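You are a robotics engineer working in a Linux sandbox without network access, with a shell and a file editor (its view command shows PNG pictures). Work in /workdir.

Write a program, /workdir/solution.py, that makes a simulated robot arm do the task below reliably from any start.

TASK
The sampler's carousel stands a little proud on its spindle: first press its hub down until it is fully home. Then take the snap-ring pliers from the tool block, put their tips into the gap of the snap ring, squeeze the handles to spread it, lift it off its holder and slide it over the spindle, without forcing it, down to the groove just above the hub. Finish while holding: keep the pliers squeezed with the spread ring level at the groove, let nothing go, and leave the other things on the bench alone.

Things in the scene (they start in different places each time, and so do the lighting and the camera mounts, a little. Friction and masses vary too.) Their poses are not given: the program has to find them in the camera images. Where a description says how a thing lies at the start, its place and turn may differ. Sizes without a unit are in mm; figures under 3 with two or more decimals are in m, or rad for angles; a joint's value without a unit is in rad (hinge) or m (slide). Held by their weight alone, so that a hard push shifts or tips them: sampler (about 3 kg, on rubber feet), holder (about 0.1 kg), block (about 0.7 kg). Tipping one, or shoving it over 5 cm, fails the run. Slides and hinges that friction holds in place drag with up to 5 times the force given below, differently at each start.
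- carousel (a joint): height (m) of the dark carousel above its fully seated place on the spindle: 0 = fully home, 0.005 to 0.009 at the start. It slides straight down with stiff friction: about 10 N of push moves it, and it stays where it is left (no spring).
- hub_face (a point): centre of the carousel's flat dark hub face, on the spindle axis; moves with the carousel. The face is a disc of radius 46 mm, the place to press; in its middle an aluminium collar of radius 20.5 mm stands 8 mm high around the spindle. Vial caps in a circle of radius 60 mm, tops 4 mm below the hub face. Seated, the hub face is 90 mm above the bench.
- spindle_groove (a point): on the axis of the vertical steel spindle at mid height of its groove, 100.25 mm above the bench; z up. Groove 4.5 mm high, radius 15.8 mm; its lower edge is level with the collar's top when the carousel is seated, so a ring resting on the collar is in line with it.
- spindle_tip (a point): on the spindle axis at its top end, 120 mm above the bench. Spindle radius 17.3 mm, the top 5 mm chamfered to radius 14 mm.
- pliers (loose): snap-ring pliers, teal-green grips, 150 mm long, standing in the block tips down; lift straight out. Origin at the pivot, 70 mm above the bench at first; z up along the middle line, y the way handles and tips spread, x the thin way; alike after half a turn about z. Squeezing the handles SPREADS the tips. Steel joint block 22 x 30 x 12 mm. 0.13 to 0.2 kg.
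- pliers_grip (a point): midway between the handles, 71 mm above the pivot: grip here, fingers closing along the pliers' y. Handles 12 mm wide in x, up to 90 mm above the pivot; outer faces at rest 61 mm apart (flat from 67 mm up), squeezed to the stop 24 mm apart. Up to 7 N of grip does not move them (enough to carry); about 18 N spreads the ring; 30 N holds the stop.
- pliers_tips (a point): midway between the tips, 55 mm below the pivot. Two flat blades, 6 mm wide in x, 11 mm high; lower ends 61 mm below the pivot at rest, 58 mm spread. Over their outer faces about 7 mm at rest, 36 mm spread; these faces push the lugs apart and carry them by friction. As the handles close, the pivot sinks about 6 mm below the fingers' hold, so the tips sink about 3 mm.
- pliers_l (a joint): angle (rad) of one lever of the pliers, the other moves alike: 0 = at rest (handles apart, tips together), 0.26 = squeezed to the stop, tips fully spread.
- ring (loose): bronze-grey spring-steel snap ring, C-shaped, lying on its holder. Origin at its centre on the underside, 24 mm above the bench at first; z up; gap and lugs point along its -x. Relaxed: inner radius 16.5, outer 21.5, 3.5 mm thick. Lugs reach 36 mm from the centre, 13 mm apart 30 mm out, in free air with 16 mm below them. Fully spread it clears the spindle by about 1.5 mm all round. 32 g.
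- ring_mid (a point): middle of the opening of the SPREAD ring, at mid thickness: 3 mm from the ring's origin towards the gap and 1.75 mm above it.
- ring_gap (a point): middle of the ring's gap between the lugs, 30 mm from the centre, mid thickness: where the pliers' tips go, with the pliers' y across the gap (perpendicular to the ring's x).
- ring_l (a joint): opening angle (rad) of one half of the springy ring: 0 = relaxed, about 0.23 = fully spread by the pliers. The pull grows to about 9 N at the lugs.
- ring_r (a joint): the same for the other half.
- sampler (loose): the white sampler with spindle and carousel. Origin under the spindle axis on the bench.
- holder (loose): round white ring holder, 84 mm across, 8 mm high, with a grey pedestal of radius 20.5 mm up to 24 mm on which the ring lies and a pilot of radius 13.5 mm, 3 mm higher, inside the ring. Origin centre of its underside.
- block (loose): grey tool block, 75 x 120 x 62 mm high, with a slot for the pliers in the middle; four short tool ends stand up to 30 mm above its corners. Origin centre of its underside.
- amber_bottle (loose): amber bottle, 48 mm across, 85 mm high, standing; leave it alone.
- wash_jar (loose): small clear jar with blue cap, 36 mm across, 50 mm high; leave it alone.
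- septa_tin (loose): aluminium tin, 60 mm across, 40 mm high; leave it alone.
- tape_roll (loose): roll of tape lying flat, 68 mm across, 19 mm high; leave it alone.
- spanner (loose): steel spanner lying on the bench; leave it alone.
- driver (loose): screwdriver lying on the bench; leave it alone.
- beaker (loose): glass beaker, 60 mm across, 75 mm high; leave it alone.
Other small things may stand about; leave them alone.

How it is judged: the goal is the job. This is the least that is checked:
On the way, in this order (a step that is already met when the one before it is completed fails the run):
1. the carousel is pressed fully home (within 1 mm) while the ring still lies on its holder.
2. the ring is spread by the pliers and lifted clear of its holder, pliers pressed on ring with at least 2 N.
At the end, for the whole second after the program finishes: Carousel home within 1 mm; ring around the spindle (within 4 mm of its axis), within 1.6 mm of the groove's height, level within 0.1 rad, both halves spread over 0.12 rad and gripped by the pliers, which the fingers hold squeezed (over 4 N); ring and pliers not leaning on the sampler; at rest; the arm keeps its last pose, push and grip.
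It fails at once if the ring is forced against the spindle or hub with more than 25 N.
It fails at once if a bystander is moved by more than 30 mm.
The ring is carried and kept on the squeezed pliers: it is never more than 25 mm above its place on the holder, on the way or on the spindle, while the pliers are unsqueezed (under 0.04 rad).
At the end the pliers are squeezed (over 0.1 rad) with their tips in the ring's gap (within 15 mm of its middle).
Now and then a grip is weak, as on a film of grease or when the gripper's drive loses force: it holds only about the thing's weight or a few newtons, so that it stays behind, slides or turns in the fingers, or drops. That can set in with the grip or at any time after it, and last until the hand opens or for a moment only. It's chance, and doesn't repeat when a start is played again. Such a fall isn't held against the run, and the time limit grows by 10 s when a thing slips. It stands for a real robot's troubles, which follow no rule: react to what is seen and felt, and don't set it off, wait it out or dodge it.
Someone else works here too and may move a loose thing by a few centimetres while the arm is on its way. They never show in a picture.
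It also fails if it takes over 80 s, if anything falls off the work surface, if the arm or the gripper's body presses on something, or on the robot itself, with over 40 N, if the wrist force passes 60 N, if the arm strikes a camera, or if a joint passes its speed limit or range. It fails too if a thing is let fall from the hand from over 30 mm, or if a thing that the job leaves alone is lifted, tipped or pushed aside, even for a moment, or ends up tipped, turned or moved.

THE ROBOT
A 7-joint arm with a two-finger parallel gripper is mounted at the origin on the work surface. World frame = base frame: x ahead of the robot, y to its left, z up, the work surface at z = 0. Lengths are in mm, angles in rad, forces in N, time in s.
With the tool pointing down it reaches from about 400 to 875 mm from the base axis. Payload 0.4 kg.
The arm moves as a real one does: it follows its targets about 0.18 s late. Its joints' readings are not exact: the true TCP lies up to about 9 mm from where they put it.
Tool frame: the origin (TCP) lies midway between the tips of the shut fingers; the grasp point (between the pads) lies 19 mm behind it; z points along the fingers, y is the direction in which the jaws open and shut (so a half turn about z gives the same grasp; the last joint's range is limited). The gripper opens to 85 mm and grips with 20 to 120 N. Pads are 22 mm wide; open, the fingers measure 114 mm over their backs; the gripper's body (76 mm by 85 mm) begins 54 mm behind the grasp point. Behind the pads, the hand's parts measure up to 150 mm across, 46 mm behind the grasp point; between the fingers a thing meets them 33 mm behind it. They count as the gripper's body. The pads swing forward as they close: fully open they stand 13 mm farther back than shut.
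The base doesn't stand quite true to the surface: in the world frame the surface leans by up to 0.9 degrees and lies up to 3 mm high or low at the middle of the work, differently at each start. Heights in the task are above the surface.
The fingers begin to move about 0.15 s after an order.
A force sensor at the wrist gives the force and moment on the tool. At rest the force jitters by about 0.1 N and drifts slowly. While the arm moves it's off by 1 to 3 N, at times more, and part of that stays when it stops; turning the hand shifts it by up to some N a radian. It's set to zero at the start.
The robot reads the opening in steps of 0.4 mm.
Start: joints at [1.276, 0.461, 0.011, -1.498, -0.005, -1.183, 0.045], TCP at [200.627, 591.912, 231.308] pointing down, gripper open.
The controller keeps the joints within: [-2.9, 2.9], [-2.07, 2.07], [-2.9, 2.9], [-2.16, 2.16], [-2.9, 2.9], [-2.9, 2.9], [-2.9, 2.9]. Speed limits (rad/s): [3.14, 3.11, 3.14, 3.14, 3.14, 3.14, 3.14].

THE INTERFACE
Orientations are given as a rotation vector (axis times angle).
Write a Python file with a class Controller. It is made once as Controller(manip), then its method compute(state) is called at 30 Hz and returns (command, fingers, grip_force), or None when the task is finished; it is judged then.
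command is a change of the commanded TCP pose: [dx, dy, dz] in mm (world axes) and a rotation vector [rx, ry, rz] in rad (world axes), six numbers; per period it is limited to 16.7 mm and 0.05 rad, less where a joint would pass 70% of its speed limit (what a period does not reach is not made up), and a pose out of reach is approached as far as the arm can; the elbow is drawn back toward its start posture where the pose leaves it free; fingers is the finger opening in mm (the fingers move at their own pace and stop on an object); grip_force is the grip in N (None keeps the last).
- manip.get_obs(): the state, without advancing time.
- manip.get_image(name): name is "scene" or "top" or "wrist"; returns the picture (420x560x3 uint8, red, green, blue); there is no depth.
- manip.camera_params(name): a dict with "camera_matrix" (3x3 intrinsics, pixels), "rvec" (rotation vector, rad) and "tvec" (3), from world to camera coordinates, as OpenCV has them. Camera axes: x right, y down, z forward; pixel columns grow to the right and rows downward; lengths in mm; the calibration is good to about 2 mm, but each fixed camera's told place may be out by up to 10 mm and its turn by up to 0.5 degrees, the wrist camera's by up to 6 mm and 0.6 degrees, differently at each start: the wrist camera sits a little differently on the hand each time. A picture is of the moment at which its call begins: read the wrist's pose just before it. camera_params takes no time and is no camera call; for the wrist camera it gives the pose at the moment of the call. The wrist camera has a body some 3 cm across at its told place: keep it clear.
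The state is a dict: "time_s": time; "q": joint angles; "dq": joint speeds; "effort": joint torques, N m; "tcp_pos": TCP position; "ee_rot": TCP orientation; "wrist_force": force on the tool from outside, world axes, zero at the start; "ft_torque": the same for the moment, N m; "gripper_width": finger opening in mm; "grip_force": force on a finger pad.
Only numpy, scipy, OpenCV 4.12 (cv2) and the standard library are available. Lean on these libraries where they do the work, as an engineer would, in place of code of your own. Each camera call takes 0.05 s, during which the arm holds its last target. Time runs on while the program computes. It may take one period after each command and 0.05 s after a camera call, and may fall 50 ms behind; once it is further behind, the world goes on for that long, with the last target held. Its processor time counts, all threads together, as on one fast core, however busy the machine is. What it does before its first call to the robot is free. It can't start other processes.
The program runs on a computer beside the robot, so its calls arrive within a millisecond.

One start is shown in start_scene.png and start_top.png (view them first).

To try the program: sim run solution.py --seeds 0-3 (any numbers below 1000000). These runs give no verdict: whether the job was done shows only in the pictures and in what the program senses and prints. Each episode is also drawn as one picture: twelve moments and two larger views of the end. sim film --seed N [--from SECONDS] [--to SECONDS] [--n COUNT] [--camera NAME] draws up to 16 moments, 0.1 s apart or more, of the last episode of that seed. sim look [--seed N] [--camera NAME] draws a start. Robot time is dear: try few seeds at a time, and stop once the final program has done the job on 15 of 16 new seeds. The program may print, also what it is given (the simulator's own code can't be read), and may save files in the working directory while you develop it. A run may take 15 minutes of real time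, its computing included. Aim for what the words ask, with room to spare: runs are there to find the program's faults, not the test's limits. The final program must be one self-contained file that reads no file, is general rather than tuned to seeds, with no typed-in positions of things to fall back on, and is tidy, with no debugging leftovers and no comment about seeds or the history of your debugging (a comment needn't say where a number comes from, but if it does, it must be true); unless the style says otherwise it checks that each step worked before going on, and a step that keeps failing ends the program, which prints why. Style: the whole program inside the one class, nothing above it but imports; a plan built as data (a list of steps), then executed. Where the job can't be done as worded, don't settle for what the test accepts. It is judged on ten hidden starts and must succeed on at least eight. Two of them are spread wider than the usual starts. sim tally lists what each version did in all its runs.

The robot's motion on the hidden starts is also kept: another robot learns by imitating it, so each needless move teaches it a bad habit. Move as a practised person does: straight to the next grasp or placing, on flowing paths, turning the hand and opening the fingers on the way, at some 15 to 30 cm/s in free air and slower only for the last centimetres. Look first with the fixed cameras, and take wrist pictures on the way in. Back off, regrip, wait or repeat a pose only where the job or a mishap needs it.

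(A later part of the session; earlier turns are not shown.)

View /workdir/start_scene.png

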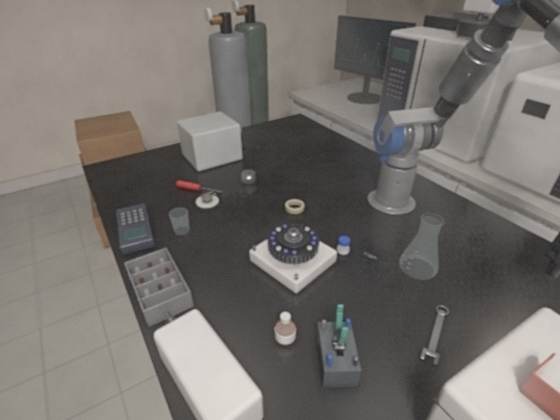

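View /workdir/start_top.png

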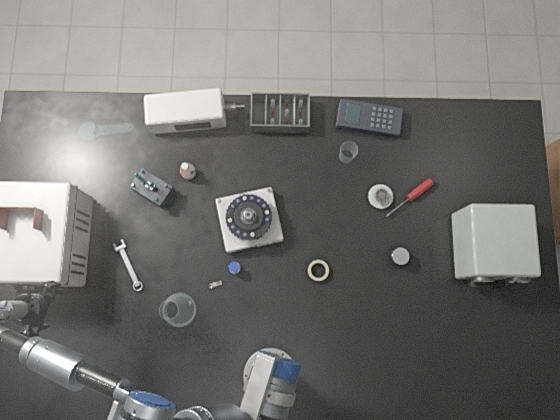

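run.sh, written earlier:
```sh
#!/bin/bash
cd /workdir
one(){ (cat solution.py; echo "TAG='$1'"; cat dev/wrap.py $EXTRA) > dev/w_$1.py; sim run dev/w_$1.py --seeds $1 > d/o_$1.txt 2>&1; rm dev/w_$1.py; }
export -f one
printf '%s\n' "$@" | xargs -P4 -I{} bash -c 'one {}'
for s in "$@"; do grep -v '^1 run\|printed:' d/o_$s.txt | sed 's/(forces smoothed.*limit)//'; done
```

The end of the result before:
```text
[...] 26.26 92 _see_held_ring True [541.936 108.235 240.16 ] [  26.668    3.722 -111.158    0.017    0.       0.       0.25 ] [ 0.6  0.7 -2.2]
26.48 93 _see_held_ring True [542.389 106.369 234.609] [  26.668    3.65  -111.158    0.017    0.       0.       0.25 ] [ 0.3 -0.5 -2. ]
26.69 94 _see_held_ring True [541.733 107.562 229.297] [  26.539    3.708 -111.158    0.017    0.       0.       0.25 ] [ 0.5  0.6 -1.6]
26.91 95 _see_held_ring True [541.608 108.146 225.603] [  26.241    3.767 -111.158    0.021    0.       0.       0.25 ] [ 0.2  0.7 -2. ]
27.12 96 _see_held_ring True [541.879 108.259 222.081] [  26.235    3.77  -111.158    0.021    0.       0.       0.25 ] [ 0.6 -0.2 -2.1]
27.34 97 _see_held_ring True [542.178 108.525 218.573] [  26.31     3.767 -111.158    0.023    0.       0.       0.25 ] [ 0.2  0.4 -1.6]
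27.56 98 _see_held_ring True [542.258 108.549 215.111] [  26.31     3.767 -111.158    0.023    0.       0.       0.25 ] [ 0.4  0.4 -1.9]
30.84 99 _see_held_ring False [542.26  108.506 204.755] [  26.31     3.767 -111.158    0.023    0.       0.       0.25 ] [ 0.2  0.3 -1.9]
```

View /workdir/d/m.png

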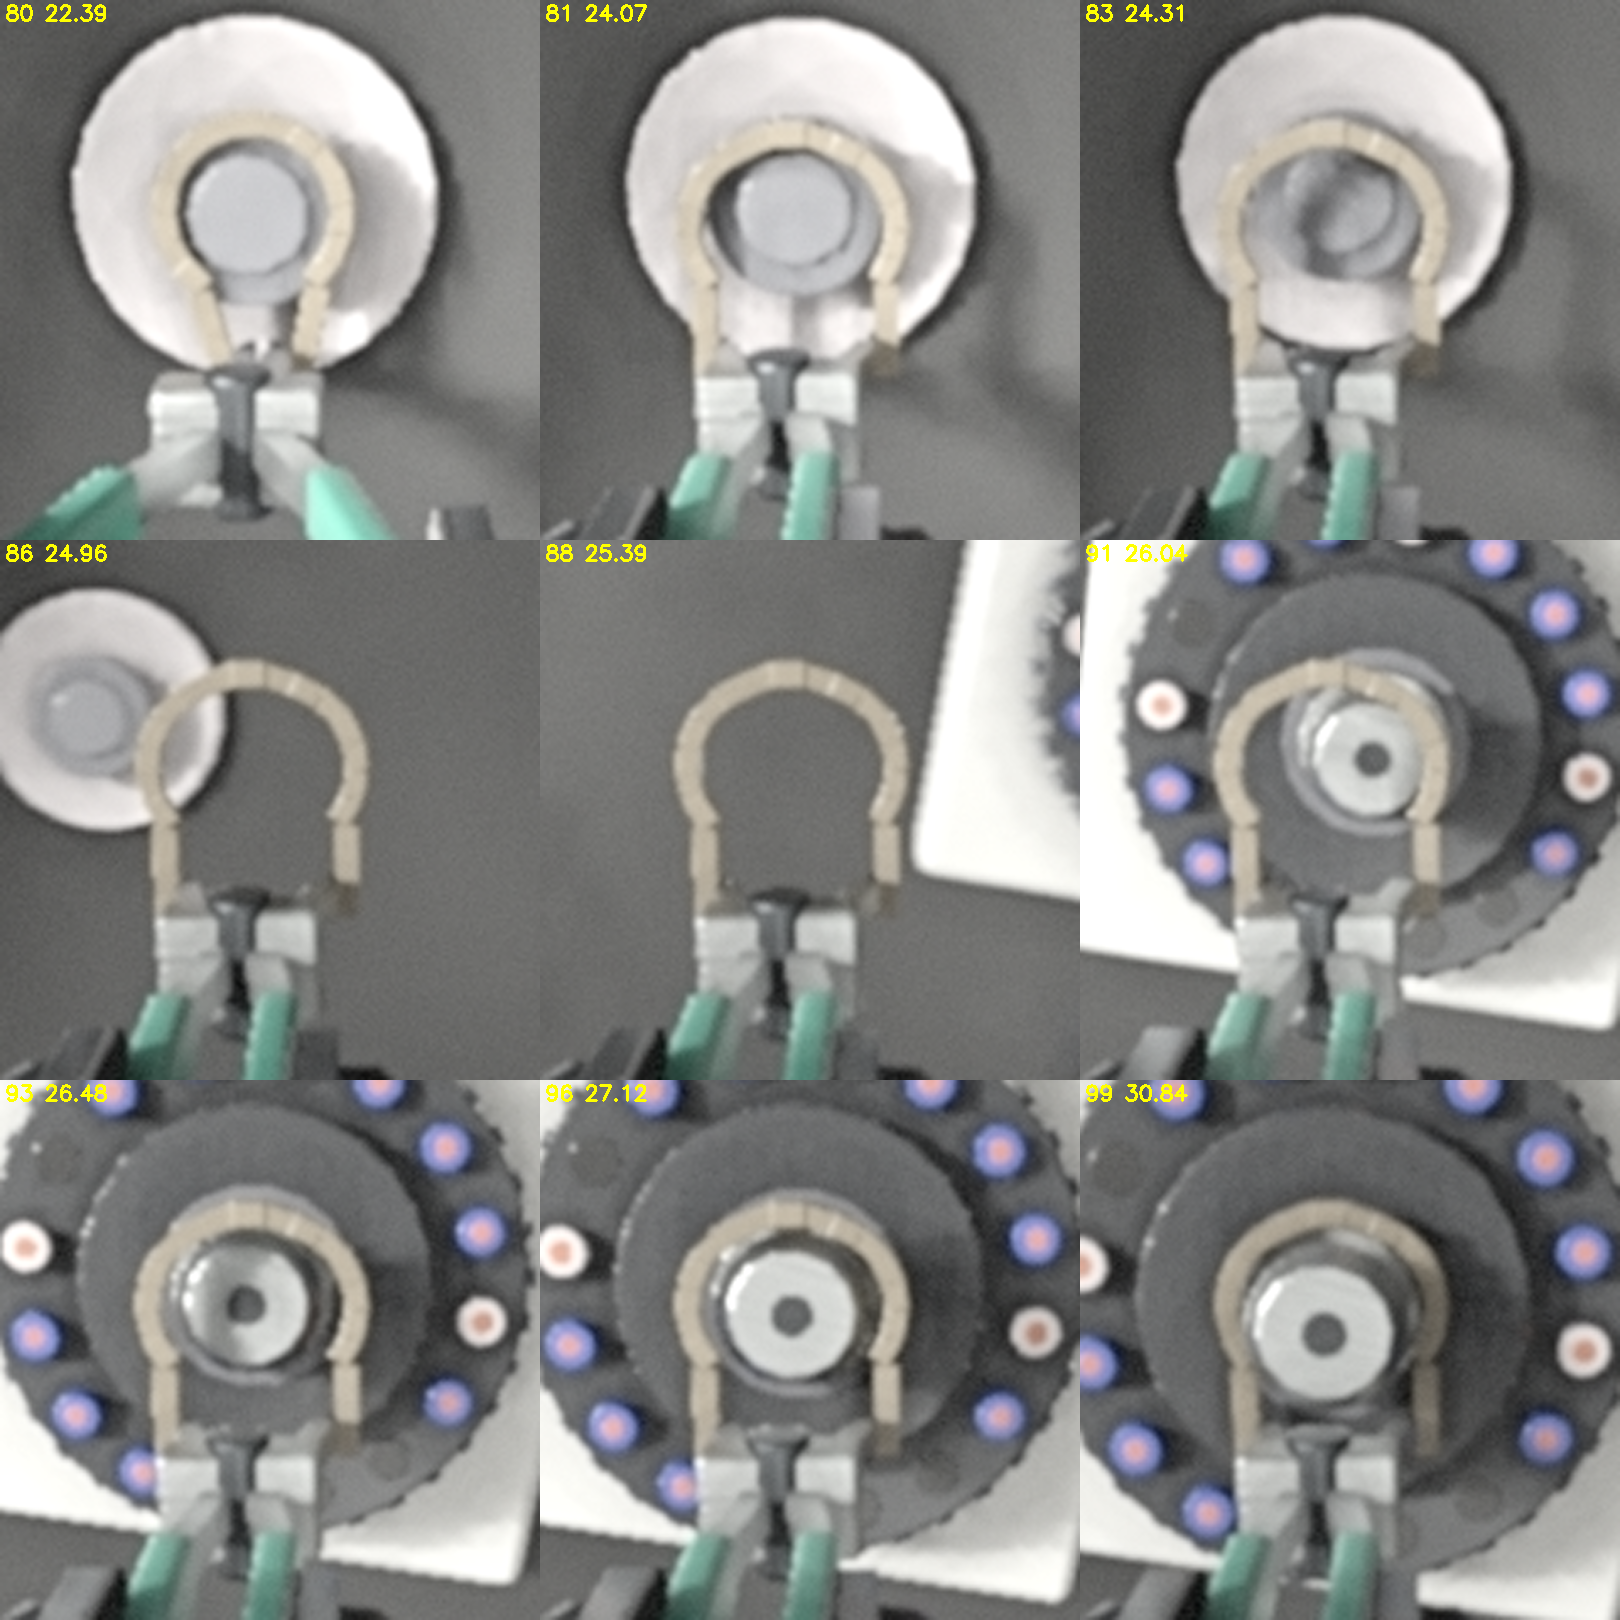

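```bash
cd /workdir; python3 - <<'E'
from dev.ed import Ed
e=Ed()
e.r('''        self._see_pliers(self._view("wrist"))
''','')
e.r('''            self.pliers.pose, self.pliers.seen = np.r_[grip[:2], pose[2], yaw], view.time
''','''            self.standing_fits.append(np.r_[grip[:2], pose[2], yaw])
            self.pliers.pose, self.pliers.seen = np.median(self.standing_fits, axis=0), view.time
''')
e.r("        self.pliers_fits, self.tip_fixes, self.ring_fits = deque(maxlen=5), deque(maxlen=5), deque(maxlen=5)\n","        self.standing_fits = deque(maxlen=3)  # latest measurements, of which the median is used\n        self.pliers_fits, self.tip_fixes, self.ring_fits = (deque(maxlen=5) for _ in range(3))\n")
e.r("        self.held_pliers, self.tilt = None, 0.0\n","        self.held_pliers, self.tilt = None, 0.0\n        self.standing_fits.clear()\n")
e.r('''        if not self._shows(view, guess[:3] + [0, 0, 45]):''','''        if view.width < self.OPEN - 5 or not self._shows(view, guess[:3] + [0, 0, 45]):''')
e.r("        self.standing_fits.clear()\n","        self.standing_fits.clear()\n        self.pliers.seen = -np.inf\n")
e.r('''        elif pose is None:
            return False
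        elif not self.ring_fits:
            self.held_ring = pose
''','''        elif pose is None:
            # Mirror images in the spindle can defeat both fits: bronze all along the known line will do.
            points, normals = self._ring_line(self.SPREAD)
            on, beside = self._sample(view, bronze, self._place(self.held_ring, np.array([points, points + 6 * normals])))
            if np.mean(on - beside > 4) < 0.75:
                return False
        elif not self.ring_fits:
            self.held_ring = pose
''')
e.r('''        look(self._view("wrist"))
        if np.hypot''','''        view = self._view("wrist")
        self._see_sampler(view)
        if not (self._holding(4) and self._see_held_ring(view)):
            raise self.Fault("the ring is not seen spread on the squeezed pliers")
        if np.hypot''')
e.r("hover=35, slack=4, creep=25","hover=28, slack=4, creep=45")
e.r("creep=40, leave=125","creep=60, leave=125")
e.r('''        zero = self._steady_force()
        touch,''','''        zero = self._steady_force()
        touch,''')
e.w()
E
python3 -W ignore - <<'E'
from dev.u import *
def share(c,v):
    v=c._in_hand(v);p,n=c._ring_line(.25);a,b=c._sample(v,c._bronze(v),c._place(c.held_ring,np.array([p,p+6*n])));return round(float(np.mean(a-b>4)),2)
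for s in (1,2,3,5,6,7,8,10,11,12,13,14,15,16,17,40,41,42,43,44,45,46,47,50,52,53):
    D=load(s);c,view=ctl(D);E=[e for e in D['ev'] if e[2]=='_see_held_ring'];c.held_ring=E[-2][5]['held_ring']
    print(s,share(c,view(E[-1][1])),share(c,view(E[0][1]-1)),end=' | ')
E
cat solution.py | sed -n 1,330p
```

```text
1 1.0 0.54 | 2 1.0 0.61 | 3 1.0 0.64 | 5 1.0 0.66 | 6 1.0 0.55 | 7 1.0 0.61 | 8 1.0 0.52 | 10 1.0 0.64 | 11 1.0 0.62 | 12 1.0 0.64 | 13 1.0 0.64 | 14 1.0 0.55 | 15 1.0 0.62 | 16 1.0 0.55 | 17 1.0 0.59 | 40 1.0 0.59 | 41 1.0 0.62 | 42 1.0 0.57 | 43 1.0 0.73 | 44 1.0 0.62 | 45 1.0 0.57 | 46 1.0 0.62 | 47 1.0 0.62 | 50 1.0 0.59 | 52 1.0 0.64 | 53 1.0 0.62 | from collections import deque
from types import SimpleNamespace

import cv2
import numpy as np
from scipy import ndimage
from scipy.optimize import least_squares
from scipy.spatial.transform import Rotation


class Controller:
    """Seats the carousel, then carries the snap ring to its groove on the pliers.

    Units are mm, rad, N and s. The "hand frame" has its origin at the TCP, x along the
    tool's x (the wrist camera's side) and z up. A hand pose is (x, y, z, yaw), tool down.
    Steps are generators that yield once per control period and raise Fault when their
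    check fails.
    """

    class Fault(Exception):
        """A step did not work; `resume` names the step to go on with (default: the same)."""

        def __init__(self, why, resume=None):
            super().__init__(why)
            self.resume = resume

    PERIOD, LAG = 1 / 30, 0.18
    TRIES = 4
    SPEED, TURN_SPEED, ACCEL, TURN_ACCEL = 260.0, 0.9, 800.0, 3.0
    TOOL_DOWN = Rotation.from_euler("x", np.pi)
    SHOULDER = np.array([0.0, 0.0, 272.6])  # a point on the second joint's axis

    # Fingers: openings and forces.
    OPEN, CARRY, SQUEEZED = 85.0, 58.5, 16.0
    LIGHT, FIRM = 20.0, 45.0
    PAD_MIDDLE = 19.0  # behind the TCP

    # Sampler: heights above the tops of the vial caps, with the carousel seated.
    CAPS_Z, CAPS_RADIUS, CAP_PLACES = 86.0, 60.0, 16
    HUB, COLLAR, SPINDLE_TIP = 4.0, 12.0, 34.0
    PRESS_RADIUS, PRESS_LIMIT = 39.0, 55.0

    # Pliers: heights from the pivot.
    PIVOT_Z, GRIP, BLADE_MID = 70.0, 70.0, -56.0

    # Ring: its poses are those of its centre at mid thickness.
    RING_Z, RING_RADIUS, RING_HALF, GAP, SPREAD = 25.75, 19.0, 1.75, 30.0, 0.25
    HOLDER_TOP, HOLDER_RADIUS, HOLDER_BANDS = 8.0, 42.0, ([22, 42, 52], [0.65, 1, 0])

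    def __init__(self, manip):
        self.manip = manip
        self.state = manip.get_obs()
        self.sent_pos = np.array(self.state["tcp_pos"], float)
        self.sent_rot = Rotation.from_rotvec(self.state["ee_rot"])
        self.target = self._hand_pose()
        self.velocity = np.zeros(4)
        self.trim = np.zeros(4)
        self.shrug = np.zeros(3)  # extra turn of the whole arm about the shoulder
        self.tilt = 0.0  # extra pitch of the tool that keeps turned pliers upright
        self.opening, self.force = self.OPEN, self.LIGHT
        self.dt = self.PERIOD
        self.last_look = -np.inf
        self.forces, self.grips = deque(maxlen=45), deque(maxlen=6)
        self.targets = deque(maxlen=18)

        self.mount = np.zeros(3)  # true less told place of the wrist camera, hand frame
        self.pad_votes = 0.0
        self.sampler = self.pliers = self.ring = None  # things on the bench, see _thing
        self.held_pliers = self.held_ring = None  # poses in the hand frame
        self.grip_depth = None  # the pivot's z in the hand frame as gripped
        self.standing_fits = deque(maxlen=3)  # latest measurements, of which the median is used
        self.pliers_fits, self.tip_fixes, self.ring_fits = (deque(maxlen=5) for _ in range(3))
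        self.held_seen = 0.0  # when the thing in the hand was last seen
        self.ring_reach = None  # the ring's x in the hand frame while it is level

        self.plan = [
            ("survey", self._survey),
            ("press hub", self._press_hub),
            ("take pliers", self._take_pliers),
            ("enter gap", self._enter_gap),
            ("lift ring", self._lift_ring),
            ("fit ring", self._fit_ring),
        ]
        self.runner = self._execute()

    def compute(self, state):
        self.dt = float(np.clip(state["time_s"] - self.state["time_s"], self.PERIOD, 0.1))
        self.state = state
        self.forces.append(np.array(state["wrist_force"]))
        self.grips.append(state["grip_force"])
        self.targets.append(self.target.copy())
        try:
            next(self.runner)
        except StopIteration:
            return None
        pose = self.target + self.trim
        shrug = Rotation.from_rotvec(self.shrug)
        rot = shrug * Rotation.from_euler("ZY", [pose[3], self.tilt]) * self.TOOL_DOWN
        shift = self._limit(self.SHOULDER + shrug.apply(pose[:3] - self.SHOULDER) - self.sent_pos, 12.5)
        turn = self._limit((rot * self.sent_rot.inv()).as_rotvec(), 0.045)
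        # The last joint also has to undo the swing about the base: keep it under its speed limit.
        swing = np.cross(self.sent_pos, shift)[2] / np.sum(self.sent_pos[:2] ** 2)
        turn[2] = np.clip(turn[2], swing - 0.052, swing + 0.052)
        self.sent_pos = self.sent_pos + shift
        self.sent_rot = Rotation.from_rotvec(turn) * self.sent_rot
        return np.r_[shift, turn], self.opening, self.force

    def _execute(self):
        names = [name for name, _ in self.plan]
        failures = dict.fromkeys(names, 0)
        index = 0
        while index < len(self.plan):
            name, step = self.plan[index]
            try:
                yield from step()
                index += 1
            except self.Fault as fault:
                failures[name] += 1
                print(f"{self._now():.1f} s, {name}: {fault}")
                if failures[name] >= self.TRIES:
                    print(f"Giving up: '{name}' failed {self.TRIES} times.")
                    return
                self.target[2] += np.cross(self.shrug, self.target[:3])[2]
                self.shrug = np.zeros(3)
                index = names.index(fault.resume or name)
                yield
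        print("Done: holding the spread ring at the groove.")

    # ------------------------------------------------------------------ steps

    def _survey(self):
        """Find the three things roughly with the fixed cameras."""
        top, scene = self._view("top"), self._view("scene")
        self.sampler = self._spot_sampler(top)
        self.ring = self._spot_ring(top, scene)
        self.pliers = self._spot_pliers(top, scene)
        yield
        self._calibrate_mount(self._view("wrist"))

    def _press_hub(self):
        """Push the hub home with the shut fingertips, beside the collar."""
        def goal():
            yaw = self.pliers.pose[3]
            return np.r_[self.sampler.pose[:3] + self._turn(yaw) @ [-self.PRESS_RADIUS, 0, self.HUB + 9], yaw]

        self.opening, self.force = 0.0, self.LIGHT
        yield from self._approach(goal, self.sampler, self._see_sampler, cruise=250, hover=28, slack=4, creep=45)
        zero = self._steady_force()
        touch, drag, heights, loads = None, [], deque(maxlen=20), deque(maxlen=4)
        self.velocity[:] = 0
        for _ in self._within(25, "the hub did not come to a stop"):
            force, height = self.forces[-1] - zero, self._hand_pose()[2]
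            load = np.linalg.norm(force)
            heights.append(height)
            loads.append(load)
            if touch is None and load > 5:
                touch = height
            if height < goal()[2] - 30:
                raise self.Fault("the fingers missed the hub")
            if touch is not None and touch - height > 1.5 and heights[-2] - height > 0.015:
                drag.append(load)
            bottomed = len(drag) > 5 and touch - height > 3.5 and load > np.median(drag) + 9
            stalled = load > self.PRESS_LIMIT - 2 and np.ptp(heights) < 0.08
            if bottomed or stalled:
                break
            coming = load + 3 * (load - loads[0])  # the arm builds up force late
            self.target[:2] += 0.08 * force[:2] * self.PERIOD
            self.target[2] -= min(0.26 * (self.PRESS_LIMIT - coming), 14) * self.PERIOD
            yield
        self.target[2] = height
        yield
        view = self._view("wrist")
        self._see_sampler(view)
        proud = self._carousel_height(view)
        yield from self._rise(height + 40)
        if proud > 1.3:
            raise self.Fault(f"the carousel still stands {proud:.1f} mm proud")
        self.mount[2] += height - self.HUB - self.sampler.pose[2]
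        self.sampler.pose[2] = height - self.HUB

    def _take_pliers(self):
        """Grip the handles just enough to carry them, and draw the pliers out of the block."""
        def goal():
            return self.pliers.pose + [0, 0, self.GRIP - self.PAD_MIDDLE - self._pad_setback(self.CARRY), 0]

        def look(view):
            self._calibrate_mount(view)
            self._see_pliers(view)

        if self.held_pliers is not None and self._holding():
            yield from self._stand_pliers()
        self.held_pliers, self.tilt = None, 0.0
        self.standing_fits.clear()
        self.pliers.seen = -np.inf
        self.opening, self.force = self.OPEN, self.FIRM
        yield from self._approach(goal, self.pliers, look, cruise=205, hover=45, slack=4, creep=60, leave=125)
        grasp = goal()
        self.opening = 66.0
        for _ in self._within(2, "the hand did not reach the handles"):
            if abs(self._hand_pose()[2] - grasp[2]) < 3:
                break
            self._steer(grasp)
            yield
        for _ in self._within(2, "the fingers did not meet the handles"):
            if self.state["gripper_width"] < self.CARRY + 2 and self._holding():
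                break
            self.opening = max(self.CARRY, self.opening - 30 * self.dt)
            self._steer(grasp + [0, 0, 3, 0])  # the closing pads would push the pliers down
            yield
        self.opening = self.CARRY
        hand = self._hand_pose()
        self.held_pliers = np.r_[(self.pliers.pose[:3] - hand[:3]) @ self._turn(hand[3]), 0, 0, 0]
        self.grip_depth, self.held_seen = self.held_pliers[2], self._now()
        self.pliers_fits.clear()
        self.tip_fixes.clear()
        for rise, speed in ((15, 50), (85, 150)):
            for _ in self._rise(hand[2] + rise, speed):
                self._glance(self._watch_pliers)
                yield

    def _stand_pliers(self):
        """Stand slipped pliers back in their slot, to grip them afresh."""
        def goal():
            yaw = self.pliers.pose[3]
            return np.r_[self.pliers.pose[:3] + [0, 0, self.BLADE_MID] - self._turn(yaw) @ self._tips(), yaw]

        self.opening = self.CARRY
        slot = self._thing(self.pliers.pose)
        slot.seen = np.inf
        inside = np.linalg.norm((self._hand_pose() - goal())[:3]) < 60
        zero = self._steady_force()
        for _ in self._approach(goal, slot, self._see_held_pliers, cruise=280, hover=0 if inside else 70,
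                                slack=3, creep=50, leave=200):
            if not self._holding() or self._push(zero) > 7:
                break
            yield
        self.target[2], self.velocity[2] = max(self.target[2], self._hand_pose()[2] - 10), 0.0

    def _enter_gap(self):
        """Lower the tips between the lugs, steering by pictures that show both."""
        def goal():
            yaw = self.ring.pose[3]
            return np.r_[self.ring.pose[:3] - self._turn(yaw) @ (self._tips() + [self.GAP, 0, 0]), yaw]

        def look(view):
            self._watch_pliers(view)
            self._see_ring(view)
            self._see_tips(view)

        self.opening, self.tilt, self.held_seen = self.CARRY, 0.0, self._now()
        zero = None
        for _ in self._approach(goal, self.ring, look, cruise=270, hover=15, slack=1.4, creep=16, leave=215):
            if self._hand_pose()[2] - goal()[2] < 12:
                zero = self._steady_force() if zero is None else zero
                if self._push(zero) > 2.5:
                    yield from self._rise(goal()[2] + 25)
                    raise self.Fault("the tips met the ring")
            yield
        for _ in self._within(2, "the tips did not get down into the gap"):
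            if self._hand_pose()[2] < goal()[2] + 1.0:
                break
            self._steer(goal() - [0, 0, 4, 0], climb=8)
            yield

    def _lift_ring(self):
        """Squeeze as the hand rises, so that the sinking tips keep their height; then lift the ring."""
        view = self._view("wrist")
        self._see_ring(view)
        centre = (self.ring.pose[:3] - view.hand_pos) @ view.hand_rot
        if np.any(np.abs(centre - [self.GAP, 0, 0] - self._tips()) > [4, 3, 3.5]):
            raise self.Fault("the tips are not in the gap", resume="enter gap")
        widths = np.linspace(self.CARRY, 30, 30)
        sinks = self._tip_reach(widths) - self._tip_reach(self.CARRY)
        start = view.hand_pos[2]
        kick = 3.5 if self.state["dq"][1] > -0.004 else 0.0  # only if the shoulder has to reverse
        lead, rises = 1.5, deque([0.0] * 4, maxlen=4)
        self.velocity[:] = 0
        for _ in self._within(4, "the handles did not close", resume="take pliers"):
            if self.state["gripper_width"] < 26 and self.state["grip_force"] > 30:
                break
            rises.append(self._hand_pose()[2] - start)
            if rises[-1] > 0.8 or self._now() > view.time + 0.8:
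                lead += 4.5 * self.dt * (rises[-1] < sinks[-1] + 1)
            self.target[2] = start + lead
            self._set_shrug(kick * np.exp(min(view.time + 0.1 - self._now(), 0) / 0.3))
            coming = rises[-1] + 1.3 * (rises[-1] - rises[0])  # by the time the fingers respond
            wanted = np.interp(coming, sinks, widths, right=self.SQUEEZED)
            self.opening = float(np.clip(wanted, self.opening - 60 * self.dt, self.opening))
            yield
        self.opening, self.shrug = self.SQUEEZED, np.zeros(3)
        self.held_ring = np.r_[centre - [0, 0, sinks[-1]], 0, 0, 0, self.SPREAD]
        self.ring_reach, self.held_seen = centre[0], self._now()
        self.ring_fits.clear()
        yield from self._rise(self.target[2] + 10, 40)
        yield from self._rise(self.target[2] + 8)
        if not (self._see_held_ring(self._view("wrist")) or self._see_held_ring(self._view("wrist"))):
            raise self.Fault("the spread ring is not on the tips", resume="enter gap")

    def _fit_ring(self):
        """Slide the ring down the spindle until it just touches the collar, then ease it up into the groove."""
        def seat():
            middle = self._place(self.held_ring, np.array([-3.0, 0, -self.RING_HALF]))
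            above = np.clip(self._hand_pose()[2] + middle[2] - self.sampler.pose[2], self.COLLAR, self.SPINDLE_TIP)
            axis = self.sampler.pose[:3] + np.r_[self.sampler.axis[:2] * above, self.COLLAR]
            return np.r_[axis - self._turn(yaw) @ middle, yaw]

        def look(view):
            self._watch_ring(view)
            self._see_sampler(view)

        yaw = self.target[3]
        zero = None
        for _ in self._approach(lambda: seat() + [0, 0, 4, 0], self.sampler, look, cruise=275, hover=26,
                                slack=1.3, creep=16, leave=205):
            if np.abs(self._hand_pose() - seat()).max() < 25:
                zero = self._steady_force() if zero is None else zero
                if self._push(zero) > 2.5:
                    yield from self._rise(seat()[2] + 28, 30)
                    raise self.Fault("the ring caught on the spindle")
            yield
        goal = seat()
        for _ in self._within(6, "the ring did not meet the collar"):
            left = self._hand_pose()[2] - goal[2]
            lift = np.array(self.forces)[:, 2]
            unloaded = np.median(lift[:-15])
            if left < 3 and lift[-5:].mean() - unloaded > 0.7:
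                break
            self._steer(goal - [0, 0, 7, 0], climb=np.clip(2.5 * (left - 2), 2.5, 16))
            yield
        yield from self._ease_up(max(1.7, -1.0 - left))
```

```bash
cd /workdir; sed -i 's/on - beside > 4) < 0.75/on - beside > 4) < 0.85/' solution.py; S="60 61 62 63"; EXTRA=dev/x2.py dev/run.sh $S | grep -v drawn; python3 -W ignore -m dev.touch $S; python3 -m dev.end $S; sed -n '330,$p' solution.py; awk 'length>120' solution.py
```

```text
seed 60: ran (30.19 s, 0.16 s of it while the program computed)
  peaks : {'wrist_N': 31.61, 'joint_speed': 0.45}
    after [ 0.   -0.06 -0.07 -0.06 -0.07 -0.06 -0.07 -0.06]
    F at 0,-.4.. [0.0, 0.2, 0.59, 0.91, 1.18, 1.52, 1.87, 2.02]
    Done: holding the spread ring at the groove.
seed 61: ran (31.78 s, 0.17 s of it while the program computed)
  peaks : {'wrist_N': 27.6, 'joint_speed': 0.35}; upsets: ['sampler was moved 24 mm at 3.4 s']
    after [0.   0.15 0.23 0.3  0.35 0.41 0.45 0.5 ]
    F at 0,-.4.. [-0.46, -0.23, -0.27, -0.01, 0.16, 0.46, 0.77, 1.02]
    Done: holding the spread ring at the groove.
seed 62: ran (30.81 s, 0.17 s of it while the program computed)
  peaks : {'wrist_N': 29.84, 'joint_speed': 0.21}; upsets: ['sampler was moved 25 mm at 2.7 s']
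    after [0.   0.25 0.46 0.67 0.87 1.06 1.25 1.42]
    F at 0,-.4.. [0.01, 0.03, 0.24, 0.59, 0.7, 1.03, 1.29, 1.6]
    Done: holding the spread ring at the groove.
seed 63: ran (28.7 s, 0.15 s of it while the program computed)
  peaks : {'wrist_N': 31.56, 'joint_speed': 0.3}; upsets: ['sampler was moved 30 mm at 2.6 s']
    after [ 0.   -0.11 -0.05  0.    0.06 -0.13 -0.08 -0.04]
    F at 0,-.4.. [0.0, 0.15, 0.19, 0.36, 0.56, 0.83, 1.25, 1.48]
    Done: holding the spread ring at the groove.
60 sync [ 0.19  0.23  0.15  0.23  0.19  0.26] F(2..-2) [-0.03 -0.30 -0.17 -0.22 -0.38 -0.23 -0.25 -0.28  0.14] min -3.17 end -1.25 F -0.30
61 sync [ 0.42 -0.09  0.32  0.28  0.20  0.30] F(2..-2) [ 0.03  0.03  0.03  0.13  0.08  0.28  0.72  0.75   nan] min -1.38 end 0.77 F 0.10
62 sync [ 0.43 -0.37  0.26  0.24  0.31  0.45] F(2..-2) [ 0.03  0.14  0.19  0.10  0.23  0.24  0.50  0.89   nan] min -1.56 end 0.22 F 0.33
63 sync [ 0.17  0.28  0.29  0.24  0.29  0.52] F(2..-2) [ 0.04  0.27  0.21  0.04  0.04  0.34  0.77  0.73   nan] min -1.39 end 0.70 F 0.14
60 [ 6.4 10.0 14.7 16.8 24.7] gap err 0.6 sq [ 2.0  1.6] sp err 0.4 ease [ 0.3  0.0] [ 0.0  1.8  2.1  1.8  1.6  1.7  2.0]
61 [ 7.1 11.8 17.1 19.3 26.8] gap err 0.2 sq [ 1.0  0.8] sp err 0.4 ease [ 0.5  0.2] [ 0.0  0.0  0.1  0.1  0.2  1.3  1.5  1.5  1.5  2.0]
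62 [ 6.3 10.5 16.0 18.2 25.5] gap err 0.3 sq [ 0.7  0.5] sp err 1.2 ease [ 0.9  0.6] [ 0.0  0.4  0.7  1.3  1.5  1.6]
63 [ 6.2 10.8 15.3 17.1 23.3] gap err 1.2 sq [ 1.7  1.6] sp err 0.4 ease [ 0.3  0.1] [ 0.0  0.9  1.9  2.0]
        yield from self._ease_up(max(1.7, -1.0 - left))
        view = self._view("wrist")
        self._see_sampler(view)
        if not (self._holding(4) and self._see_held_ring(view)):
            raise self.Fault("the ring is not seen spread on the squeezed pliers")
        if np.hypot(*(self._hand_pose() - seat())[:2]) > 3.5:
            raise self.Fault("the ring is off the spindle's axis")
        if self._steady_force()[2] - unloaded > 1.2:
            raise self.Fault("the ring still leans on the collar")

    def _watch_pliers(self, view):
        """Check that the pliers are still in the fingers as they were gripped."""
        self._see_held_pliers(view)
        if not self._holding() or self._now() - self.held_seen > 1.5:
            raise self.Fault("lost hold of the pliers", resume="take pliers")
        if not self._holding(5):
            raise self.Fault("the grip has gone weak", resume="take pliers")
        if self.held_pliers[2] < self.grip_depth - 4 or np.abs(self.held_pliers[4:]).max() > 0.14:
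            raise self.Fault("the pliers slipped in the fingers", resume="take pliers")

    def _watch_ring(self, view):
        """Check that the ring is still on the squeezed pliers, and keep it level if they turn in the fingers."""
        self._see_held_ring(view)
        if not self._holding():
            raise self.Fault("lost hold of the pliers", resume="take pliers")
        if self._now() - self.held_seen > 2.5:
            raise self.Fault("the spread ring is no longer on the tips", resume="enter gap")
        swing = (self.held_ring[0] - self.ring_reach) / (self.PAD_MIDDLE - self.held_ring[2])
        if abs(swing) > 0.035 and len(self.ring_fits) >= 3:
            turn = Rotation.from_euler("y", swing)
            self.tilt += swing
            self.held_ring[:3] = turn.apply(self.held_ring[:3])
            self.ring_reach = self.held_ring[0]
            self.ring_fits.clear()

    # ----------------------------------------------------------------- motion

    def _steer(self, goal, climb=SPEED, cross=SPEED):
        """Advance the target by one period towards a hand pose, within speed and acceleration limits."""
        for part, top, accel in ((slice(0, 2), cross, self.ACCEL), (slice(2, 3), climb, self.ACCEL),
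                                 (slice(3, 4), self.TURN_SPEED * cross / self.SPEED, self.TURN_ACCEL)):
            error = goal[part] - self.target[part]
            wanted = self._limit(6 * error, min(top, np.sqrt(accel * np.linalg.norm(error))))
            self.velocity[part] += self._limit(wanted - self.velocity[part], accel * self.dt)
        self.target += self.velocity * self.dt
        # Commands are relative, so an error that outlasts the arm's lag is trimmed away.
        resting = np.ptp(self.targets, axis=0) < [1.0, 1.0, 0.0, 0.01]
        self.trim += resting * self.dt * np.clip(self.target - self._hand_pose(), -4, 4)

    def _approach(self, goal, thing, look, cruise, hover, slack, creep, leave=0.0):
        """Arc to goal() while looking at `thing`.

        The hand moves sideways once above `leave`, travels at height `cruise`, and makes the last
        `hover` mm of the descent, slowing to `creep`, only while within `slack` of a freshly seen goal.
        """
        start = self._now()
        clear = aligned = False
        for _ in self._within(12, "could not line the hand up"):
            self._glance(look)
            aim, hand = goal(), self._hand_pose()
            away = max(np.hypot(*(aim - self.target)[:2]), 120 * abs(aim[3] - self.target[3]))
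            miss = np.hypot(*(aim - hand)[:2]) + 15 * abs(aim[3] - hand[3])
            unseen = self._now() - thing.seen
            if away > 20:
                start = self._now()
            elif min(unseen, self._now() - start) > 1.5:
                raise self.Fault("the wrist camera does not show the target")
            aligned = unseen < 0.8 and miss < slack * (2.5 if aligned else 1)
            left = self.target[2] - aim[2]
            if aligned and abs(left) < 2:
                return
            clear = clear or self.target[2] > leave
            if not aligned:
                aim[2] += hover
                aim[2] += np.clip(0.9 * (away - 10), 0, max(cruise - aim[2], 0))
            climb = self.SPEED if aim[2] > self.target[2] else min(creep + 3 * max(left - 0.8 * hover, 0), 200)
            self._steer(aim, climb, self.SPEED if clear or away < 60 else 0)
            yield

    def _rise(self, height, speed=SPEED):
        """Go straight up through `height` without stopping there."""
        goal = np.r_[self.target[:2], height + 40, self.target[3]]
        while self.target[2] < height:
            self._steer(goal, climb=speed)
            yield

    def _set_shrug(self, rise):
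        """Raise the commanded hand by `rise` with the shoulder joint alone.

        When the arm reverses, its joints break free one after another, the shoulder last,
        which would swing the tool sideways.
        """
        base = self.state["q"][0]
        axis = np.array([np.sin(base), -np.cos(base), 0.0])
        self.shrug = axis * rise / np.cross(axis, self.target[:3])[2]

    def _ease_up(self, rise):
        """Come to rest `rise` higher. While a joint's torque still winds up, the height has yet to shift."""
        height = self._hand_pose()[2] + rise
        self.target[2] -= self.LAG * self.velocity[2]
        self.velocity[:] = 0
        errors, torques = deque(maxlen=12), deque(maxlen=12)
        start = self._now()
        for _ in self._within(9, "the hand did not come to rest"):
            errors.append(height - self._hand_pose()[2])
            torques.append(np.take(self.state["effort"], [1, 3]))
            steady = np.all(np.ptp(torques, axis=0) < [1.6, 0.6]) or self._now() - start > 5
            if steady and np.abs(errors).max() < 0.4:
                break
            rise += 0.7 * self.dt * np.clip(errors[-1], -0.4, 0.4)
            self._set_shrug(rise + 0.6 * (errors[-1] - np.clip(errors[-1], -0.5, 0.5)))
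            yield

    def _within(self, seconds, why, resume=None):
        """Loop that raises a Fault unless it is left in time."""
        deadline = self._now() + seconds
        while self._now() < deadline:
            yield
        raise self.Fault(why, resume)

    # ----------------------------------------------------- state and geometry

    def _now(self):
        return self.state["time_s"]

    def _hand_pose(self):
        x_axis = Rotation.from_rotvec(self.state["ee_rot"]).apply([1, 0, 0])
        return np.r_[self.state["tcp_pos"], np.arctan2(x_axis[1], x_axis[0])]

    def _holding(self, force=0.3):
        """Whether the pads press on something; while they are opening, the force says nothing."""
        return max(self.grips) > force or self.opening - self.state["gripper_width"] > 2

    def _tips(self, corrected=True):
        """The point between the blades, in the hand frame."""
        point = self._place(self.held_pliers, np.array([0, 0, self.BLADE_MID]))
        return point + np.median(self.tip_fixes, axis=0) if corrected and self.tip_fixes else point

    def _steady_force(self):
        return np.median(np.array(self.forces)[-12:], axis=0)

    def _push(self, zero):
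        """Upward force on the tool that has lasted three periods."""
        return np.array(self.forces)[-3:, 2].min() - zero[2]

    @staticmethod
    def _thing(pose):
        """A thing on the bench: (x, y, z, yaw), when the wrist camera last saw it, and its upright axis."""
        return SimpleNamespace(pose=np.array(pose, float), seen=-np.inf, axis=np.array([0.0, 0.0, 1.0]))

    @staticmethod
    def _limit(vector, length):
        return vector * min(1.0, length / max(np.linalg.norm(vector), 1e-9))

    @staticmethod
    def _turn(yaw):
        return cv2.Rodrigues(np.array([0.0, 0.0, yaw]))[0]

    def _place(self, pose, points):
        """Move body points by a pose (x, y, z, yaw, roll, pitch)."""
        tilt = cv2.Rodrigues(np.array([pose[4], pose[5], 0.0]))[0]
        return points @ (self._turn(pose[3]) @ tilt).T + pose[:3]

    @staticmethod
    def _circle(angles):
        return np.stack([np.cos(angles), np.sin(angles), np.zeros_like(angles)], -1)

    @staticmethod
    def _pad_setback(width):
        """How far the pads stand behind their shut position at a finger opening."""
        return 57 * (np.cos(0.103) - np.cos(np.arcsin(width / 114 - 0.103)))

    @staticmethod
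    def _lever_angle(width):
        return np.interp(width, [24, 61], [0.26, 0])

    def _tip_reach(self, width):
        """Depth of the tips below the hand at a finger opening, up to a constant."""
        angle = self._lever_angle(width)
        return (67 + 55) * np.cos(angle) + (30.5 - 3.5) * np.sin(angle) - self._pad_setback(width)

    def _handle_boxes(self, lever):
        """Corners (4, 8, 3) of boxes that, rounded out by 1.5 mm, make the two bent grips."""
        boxes = []
        for low, high, half in (((16.1, 28), (26.5, 67.5), 2.0), ((27.6, 68.5), (27.6, 88.5), 1.4)):
            across = self._limit(np.array([high[1] - low[1], low[0] - high[0]]), half)
            boxes.append([[x, *(end + side * across)] for end in (low, high) for x in (-4.45, 4.45) for side in (-1, 1)])
        boxes = np.array(boxes) @ Rotation.from_euler("x", lever).as_matrix().T
        return np.concatenate([boxes, boxes * [1, -1, 1]])

    def _ring_line(self, spread):
        """Points along the middle of the ring's band and lugs, and their outward normals."""
        arc = self._circle(np.linspace(0.05, 2.15, 22))
        lug_x = np.linspace(-20, -29, 6)
        points = np.r_[self.RING_RADIUS * arc, np.c_[lug_x, 9.05 + 0.23 * (lug_x + self.GAP), 0 * lug_x]]
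        normals = np.r_[arc, np.tile([-0.224, 0.975, 0], (len(lug_x), 1))]
        hinge, turn = self.RING_RADIUS * self._circle(np.array(0.55)), self._turn(-spread).T
        half = points[:, 0] < hinge[0]
        points[half], normals[half] = (points[half] - hinge) @ turn + hinge, normals[half] @ turn
        return np.r_[points, points * [1, -1, 1]], np.r_[normals, normals * [1, -1, 1]]

    # ---------------------------------------------------------------- cameras

    def _view(self, name):
        """A picture with its camera's pose and the hand's pose at that moment."""
        state, params = self.manip.get_obs(), self.manip.camera_params(name)
        image = cv2.GaussianBlur(self.manip.get_image(name).astype(np.float32), (0, 0), 0.7)
        tool_rot = Rotation.from_rotvec(state["ee_rot"])
        hand_rot = (tool_rot * self.TOOL_DOWN * Rotation.from_euler("y", -self.tilt)).as_matrix()
        rot = Rotation.from_rotvec(np.ravel(params["rvec"])).as_matrix()
        eye = -rot.T @ np.ravel(params["tvec"]) + (hand_rot @ self.mount if name == "wrist" else 0)
        red, green, blue = cv2.split(image)
        return SimpleNamespace(red=red, green=green, blue=blue, eye=eye, time=state["time_s"],
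                               matrix=np.array(params["camera_matrix"]) @ rot, focal=params["camera_matrix"][0][0],
                               hand_pos=np.array(state["tcp_pos"]), hand_rot=hand_rot, width=state["gripper_width"])

    def _glance(self, look):
        """Pass a wrist picture to `look` about five times a second."""
        if self._now() - self.last_look > 0.2:
            self.last_look = self._now()
            look(self._view("wrist"))

    @staticmethod
    def _in_hand(view):
        """The same picture with its camera placed in the hand frame."""
        return SimpleNamespace(**{**vars(view), "matrix": view.matrix @ view.hand_rot,
                                  "eye": (view.eye - view.hand_pos) @ view.hand_rot})

    @staticmethod
    def _project(view, points):
        rays = (points - view.eye) @ view.matrix.T
        return rays[..., :2] / np.maximum(rays[..., 2:], 1.0)

    @staticmethod
    def _unproject(view, pixels, height):
        rays = np.c_[pixels, np.ones(len(pixels))] @ np.linalg.inv(view.matrix).T
        return view.eye + rays * (height - view.eye[2]) / rays[:, 2:]

    def _shows(self, view, point):
        """Whether a point falls in the part of the wrist picture that the gripper leaves free."""
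        u, v = self._project(view, point)
        return 40 < u < 520 and 30 < v < 320

    def _sample(self, view, channel, points):
        """Values of an image channel at a two-dimensional array of points."""
        return cv2.remap(channel, self._project(view, points).astype(np.float32), None, cv2.INTER_LINEAR)

    @staticmethod
    def _grid(centre, half_x, half_y, step):
        x, y = np.meshgrid(np.arange(-half_x, half_x + step / 2, step),
                           np.arange(-half_y, half_y + step / 2, step), indexing="ij")
< truncated lines 280-349 >
...ault("no pliers in the top picture")
        views = [top, scene] if aside[best] > 0.06 else [top]
        return self._thing(self._search_pliers(views, grid[best] - [0, 0, 60], 51))

    def _search_pliers(self, views, centre, reach):
        """The upright pose near `centre` that lays the handles on teal; each view may differ in place."""
        yaws = np.linspace(-np.pi / 2, np.pi / 2, 24, endpoint=False)
        line = np.array([[0, side * y, z] for y, z in ((18, 35), (22, 50), (26, 66), (27.6, 83)) for side in (-1, 1)])
        lines = np.concatenate([line @ self._turn(yaw).T for yaw in yaws])
        places = self._grid(centre, reach, reach, 3).reshape(-1, 1, 3)
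        scores = np.array([self._sample(view, self._teal(view), places + lines)
                           .reshape(len(places), len(yaws), -1).mean(2) for view in views])
        turn = np.argmax(scores.max(1).sum(0))
        return np.r_[places[scores[:, :, turn].argmax(1), 0].mean(0), yaws[turn]]

    # ------------------------------------------------ fine poses: wrist camera

    def _calibrate_mount(self, view):
        """Find the camera's sideways offset on the hand from the edges of the open finger pads."""
        if view.width < self.OPEN - 0.5:
            return
        view = self._in_hand(view)
        x, y, back, tip, heel = 10.7, 42.7, 50.2, 15.0, 52.0
        edges = np.array([[(x, y, tip + 3), (x, y, heel - 2)], [(-x, y, tip + 3), (-x, y, heel - 2)],
                          [(8, y, tip), (-8, y, tip)], [(9, y, heel), (-9, y, heel)],
                          [(x, back, tip + 2), (x, back, heel - 2)], [(x, y + 1, tip), (x, back, tip)],
                          [(x, -back, tip + 2), (x, -back, heel - 2)], [(x, -y - 1, tip), (x, -back, tip)],
                          [(8, -y, tip), (-8, -y, tip)], [(-x, -y, tip + 3), (-x, -y, tip + 15)]])
        along = np.diff(self._project(view, edges), axis=1)[:, 0]
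        along = np.repeat(along / np.linalg.norm(along, axis=1, keepdims=True), 8, axis=0)
        points = np.linspace(edges[:, 0], edges[:, 1], 8, axis=1).reshape(-1, 3)
        offsets = self._grid([0, 0, self.mount[2]], 9, 9, 0.5).reshape(-1, 1, 3)
        shade = np.log(view.green + 20)
        du, dv = (self._sample(view, cv2.Sobel(shade, -1, *order), points + self.mount - offsets)
                  for order in ((1, 0), (0, 1)))
        self.pad_votes += np.tanh(np.abs(du * along[:, 1] - dv * along[:, 0]) / 0.6).mean(1)
        self.mount = offsets[np.argmax(self.pad_votes), 0]

    def _see_sampler(self, view):
        """Update the sampler's pose from the orange centres of its vial caps."""
        guess = self.sampler.pose[:3]
        if not self._shows(view, guess):
            return
        orange = view.red - view.green
        orange = orange - cv2.blur(orange, (31, 31))
        _, _, stats, spots = cv2.connectedComponentsWithStats((cv2.GaussianBlur(orange, (0, 0), 0.8) > 9).astype(np.uint8))
        spots = spots[(stats[:, 4] > 4) & (stats[:, 4] < 500)]
        places = self._unproject(view, spots, guess[2])
        near = np.linalg.norm(places - guess, axis=1) < 150
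        spots, places = spots[near], places[near]
        if len(spots) < 7:
            return
        centres = self._grid(guess, 81, 81, 3).reshape(-1, 1, 3)
        misses = np.abs(np.linalg.norm(places - centres, axis=2) - self.CAPS_RADIUS)
        best = np.argmin(np.minimum(misses, 7).sum(1))
        caps = misses[best] < 7
        if caps.sum() < 7:
            return
        angles = np.arctan2(*(places[caps] - centres[best]).T[1::-1])
        phase = np.angle(np.exp(1j * self.CAP_PLACES * angles).sum()) / self.CAP_PLACES
        pitch = 2 * np.pi / self.CAP_PLACES
        model = self.CAPS_RADIUS * self._circle(np.round((angles - phase) / pitch) * pitch)

        def residuals(pose):
            return np.r_[(self._project(view, self._place(pose, model)) - spots[caps]).ravel(), 5 * pose[4:]]

        fit = least_squares(residuals, np.r_[centres[best, 0], phase, 0, 0], loss="soft_l1", f_scale=0.2,
                            x_scale="jac", max_nfev=30)
        if np.sum(np.linalg.norm(fit.fun[:-2].reshape(-1, 2), axis=1) < 0.8) >= 7:
            self.sampler.pose, self.sampler.seen = fit.x[:4].copy(), view.time
            self.sampler.axis = self._place(fit.x, np.array([0, 0, 1.0])) - fit.x[:3]

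    def _carousel_height(self, view):
        """How proud the carousel stands, from where the dot on the spindle's end lies along the caps' axis."""
        prouds = np.arange(-3, 11, 0.1)
        centres = self.sampler.pose[:3] + (self.SPINDLE_TIP - prouds)[:, None, None] * self.sampler.axis
        circle = self._circle(np.linspace(0, 2 * np.pi, 48, endpoint=False))
        inner, outer = (self._sample(view, view.green, centres + radius * circle) for radius in (4.5, 5.2))
        return prouds[np.argmax(np.abs((outer - inner).mean(1)))]

    def _fit_handles(self, view, pose, lever, stiffness, margin):
        """Fit the grips' silhouette to the teal outline near `pose`, which `stiffness` draws the fit towards."""
        boxes = self._handle_boxes(lever)
        corners = self._project(view, self._place(pose, boxes)).reshape(-1, 2)
        low, high = np.maximum([corners.min(0) - margin, corners.max(0) + margin], 0).astype(int)
        teal = self._teal(view)[low[1]:high[1], low[0]:high[0]]
        if np.count_nonzero(teal > 0.12) < 80:
            return None
        mask = cv2.resize(teal, None, fx=3, fy=3) > 0.42 * np.percentile(teal[teal > 0.12], 70)
        contours = cv2.findContours(mask.astype(np.uint8), cv2.RETR_EXTERNAL, cv2.CHAIN_APPROX_NONE)[0]
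        outline = (np.concatenate(sorted(contours, key=cv2.contourArea)[-2:])[:, 0] - 1) / 3 + low
        outline = outline[::max(len(outline) // 110, 1)]
        compass = np.tile(np.arange(6) * np.pi / 6, (4, 1))

        def residuals(x):
            points = self._place(x, boxes)
            pixels = self._project(view, points)
            rounding = 1.5 * view.focal / ((points - view.eye) @ view.matrix[2]) + x[6]
            sides = pixels[:, [0, 1, 2, 3, 0, 5]] - pixels[:, [4, 5, 6, 7, 2, 7]]
            angles = np.c_[np.arctan2(sides[..., 0], -sides[..., 1]), compass]
            normals = np.stack([np.cos(angles), np.sin(angles)], 1)
            normals = np.concatenate([normals, -normals], 2)
            support = (pixels @ normals + rounding[..., None]).max(1, keepdims=True)
            return np.r_[(outline @ normals - support).max(2).min(0), stiffness * (x[:6] - pose), x[6]]

        fit = least_squares(residuals, np.r_[pose, 0], loss="soft_l1", f_scale=0.5, ftol=1e-3, max_nfev=20,
                            x_scale=[1, 1, 1, 0.02, 0.02, 0.02, 1])
        return fit.x[:6] if np.median(np.abs(fit.fun[:-7])) < 1.2 and abs(fit.x[6]) < 2.5 else None

    def _see_pliers(self, view):
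        """Update the standing pliers' pose: over their grip point, at the height of their pivot."""
        guess = self.pliers.pose
        if view.width < self.OPEN - 5 or not self._shows(view, guess[:3] + [0, 0, 45]):
            return
        grid = self._grid(guess[:3] + [0, 0, 58], 100, 100, 2)
        teal = self._sample(view, self._teal(view), grid) > 0.15
        if teal.sum() < 30:
            return
        start = self._search_pliers([view], grid[teal].mean(0) - [0, 0, 58], 18)
        pose = self._fit_handles(view, np.r_[start, 0, 0], 0, np.array([0, 0, 0.1, 0, 30, 60]), 25)
        if pose is not None and abs(pose[2] - self.PIVOT_Z) < 25:
            grip = self._place(pose, np.array([0, 0, self.GRIP]))
            yaw = guess[3] + (pose[3] - guess[3] + np.pi / 2) % np.pi - np.pi / 2
            self.standing_fits.append(np.r_[grip[:2], pose[2], yaw])
            self.pliers.pose, self.pliers.seen = np.median(self.standing_fits, axis=0), view.time

    def _see_held_pliers(self, view):
        """Update the pliers' pose in the hand. The narrow margin keeps out their mirror image in the pads."""
        if view.width < self.CARRY - 2:
            return
        view = self._in_hand(view)
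        pose = self._fit_handles(view, self.held_pliers, self._lever_angle(view.width), np.zeros(6), (7, 60))
        if pose is not None:
            self.pliers_fits.append(pose)
            pose = np.median(self.pliers_fits, axis=0)
            # The depth as gripped is the more exact one, unless the pliers have slid down.
            pose[2] = self.grip_depth if pose[2] > self.grip_depth - 2.5 else pose[2] - 0.8
            self.held_pliers, self.held_seen = pose, view.time

    def _see_tips(self, view):
        """Update the tips' place in the hand from the two dark blades against the white holder."""
        view_in_hand, expected = self._in_hand(view), self._tips(corrected=False)
        pixel = self._project(view_in_hand, expected + [3, 0, 0])
        behind = self._unproject(view, pixel[None], self.ring.pose[2] - self.RING_Z + self.HOLDER_TOP)[0]
        if np.hypot(*(behind - self.ring.pose[:3])[:2]) > self.HOLDER_RADIUS:
            return
        half = 2.2 + 55 * self._lever_angle(view.width)
        grid = self._grid(expected, 3, 2, 0.2)
        shade = np.log(view.green + 20)

        def shade_at(x, y):
            return self._sample(view_in_hand, shade, grid + [3 + x, y, 0])

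        contrast = [shade_at(2.5, y) + shade_at(0, 0) + shade_at(1, 1.8 * y) - 3 * shade_at(0, y) for y in (half, -half)]
        score = np.sqrt(np.prod(np.maximum(contrast, 0), axis=0)) / 3
        if score[1:-1, 1:-1].max() == score.max() > 0.3:
            self.tip_fixes.append(grid[self._peak(score)] - expected)

    def _fit_band(self, view, channel, start, free, share):
        """Fit the `free` entries of the ring's (pose, spread) to a bright band; None unless `share` of it agrees."""
        offsets = np.arange(-8, 8.01, 0.25)
        x = start.copy()
        for _ in range(2):
            points, normals = self._ring_line(x[6])
            probes = self._place(x, points[:, None] + offsets[:, None] * normals[:, None])
            slope = ndimage.gaussian_filter1d(self._sample(view, channel, probes), 2.5, axis=1, order=1) * 4
            band = np.sqrt(np.maximum(slope[:, :-22], 0) * np.maximum(-slope[:, 22:], 0))
            found = band.max(1) > max(0.8, 0.45 * np.median(band.max(1)))
            if found.mean() < 0.6:
                return None
            pixels = self._project(view, probes)
            middle = pixels[np.arange(len(points)), band.argmax(1) + 11]
            across = pixels[:, -1] - pixels[:, 0]
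            across *= found[:, None] / np.linalg.norm(across, axis=1, keepdims=True)

            def residuals(values):
                x[free] = values
                line = self._project(view, self._place(x, points))
                return np.sum((line - middle) * across, axis=1)

            fit = least_squares(residuals, x[free], loss="soft_l1", f_scale=0.4, ftol=1e-4, max_nfev=20,
                                x_scale=np.array([1, 1, 1, 0.05, 0.05, 0.05, 0.05])[free])
            x[free] = fit.x
        return x if np.mean(found & (np.abs(fit.fun) < 1)) > share else None

    def _fit_rim(self, view, centre):
        """Centre of the top of the holder's white base, from its rim."""
        circle = self._circle(np.linspace(0, 2 * np.pi, 90, endpoint=False))
        radii = self.HOLDER_RADIUS + np.arange(-5, 5, 0.1)
        probes = centre + radii[:, None] * circle[:, None]
        slope = ndimage.gaussian_filter1d(self._sample(view, view.green, probes), 4, axis=1, order=1)
        rim = self._project(view, probes[np.arange(len(circle)), slope.argmin(1)])

        def residuals(x):
            return np.linalg.norm(self._unproject(view, rim, x[2]) - x, axis=1) - self.HOLDER_RADIUS

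        fit = least_squares(residuals, centre, loss="soft_l1", f_scale=0.15, max_nfev=20)
        return fit.x if np.median(np.abs(fit.fun)) < 0.5 else None

    def _see_ring(self, view):
        """Update the pose of the ring on its holder; the holder's rim gives the height."""
        rise = np.array([0, 0, self.RING_Z - self.HOLDER_TOP])
        guess = self.ring.pose[:3] - rise
        if not self._shows(view, guess):
            return
        grid = self._grid(guess, 130, 130, 2)
        score = self._match_round(view, view.green, grid, *self.HOLDER_BANDS)
        base = self._fit_rim(view, grid[self._peak(score)]) if score.max() > 0.55 else None
        if base is None or abs(base[2] - self.HOLDER_TOP) > 25:
            return
        start = np.r_[self._search_ring(view, base + rise, 3, np.pi), 0, 0, 0]
        pose = self._fit_band(view, self._bronze(view), start, [0, 1, 3], 0.6)
        if pose is not None:
            self.ring.pose, self.ring.seen = pose[:4], view.time

    def _see_held_ring(self, view):
        """Update the spread ring's pose in the hand: colour finds it, its bright top face refines it."""
        view = self._in_hand(view)
        bronze = self._bronze(view)
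        pose = self._fit_band(view, bronze, self.held_ring, [0, 1, 3], 0.5)
        if pose is None:
            start = np.r_[self._search_ring(view, self.held_ring[:3], 24, 0, self.SPREAD), 0, 0, self.SPREAD]
            pose = self._fit_band(view, bronze, start, [0, 1, 3], 0.75)
        top = np.eye(7)[2] * self.RING_HALF
        sharp = self._fit_band(view, view.red / 8, (self.held_ring if pose is None else pose) + top, [0, 1, 2, 3], 0.8)
        if sharp is not None:
            self.ring_fits.append(sharp)
            fit = np.median(self.ring_fits, axis=0)
            # Size gives the depth only roughly: keep the known depth unless the ring has clearly sunk.
            depth = self.held_ring[2] + self.RING_HALF
            if len(self.ring_fits) >= 3 and fit[2] < depth - 5.5:
                depth = fit[2] + 1
            fit[:3] = view.eye + (fit[:3] - view.eye) * (depth - view.eye[2]) / (fit[2] - view.eye[2])
            self.held_ring = fit - top
        elif pose is None:
            # Mirror images in the spindle can defeat both fits: bronze all along the known line will do.
            points, normals = self._ring_line(self.SPREAD)
            on, beside = self._sample(view, bronze, self._place(self.held_ring, np.array([points, points + 6 * normals])))
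            if np.mean(on - beside > 4) < 0.85:
                return False
        elif not self.ring_fits:
            self.held_ring = pose
        self.held_seen = view.time
        return True
            boxes.append([[x, *(end + side * across)] for end in (low, high) for x in (-4.45, 4.45) for side in (-1, 1)])
        _, _, stats, spots = cv2.connectedComponentsWithStats((cv2.GaussianBlur(orange, (0, 0), 0.8) > 9).astype(np.uint8))
        contrast = [shade_at(2.5, y) + shade_at(0, 0) + shade_at(1, 1.8 * y) - 3 * shade_at(0, y) for y in (half, -half)]
            on, beside = self._sample(view, bronze, self._place(self.held_ring, np.array([points, points + 6 * normals])))
```

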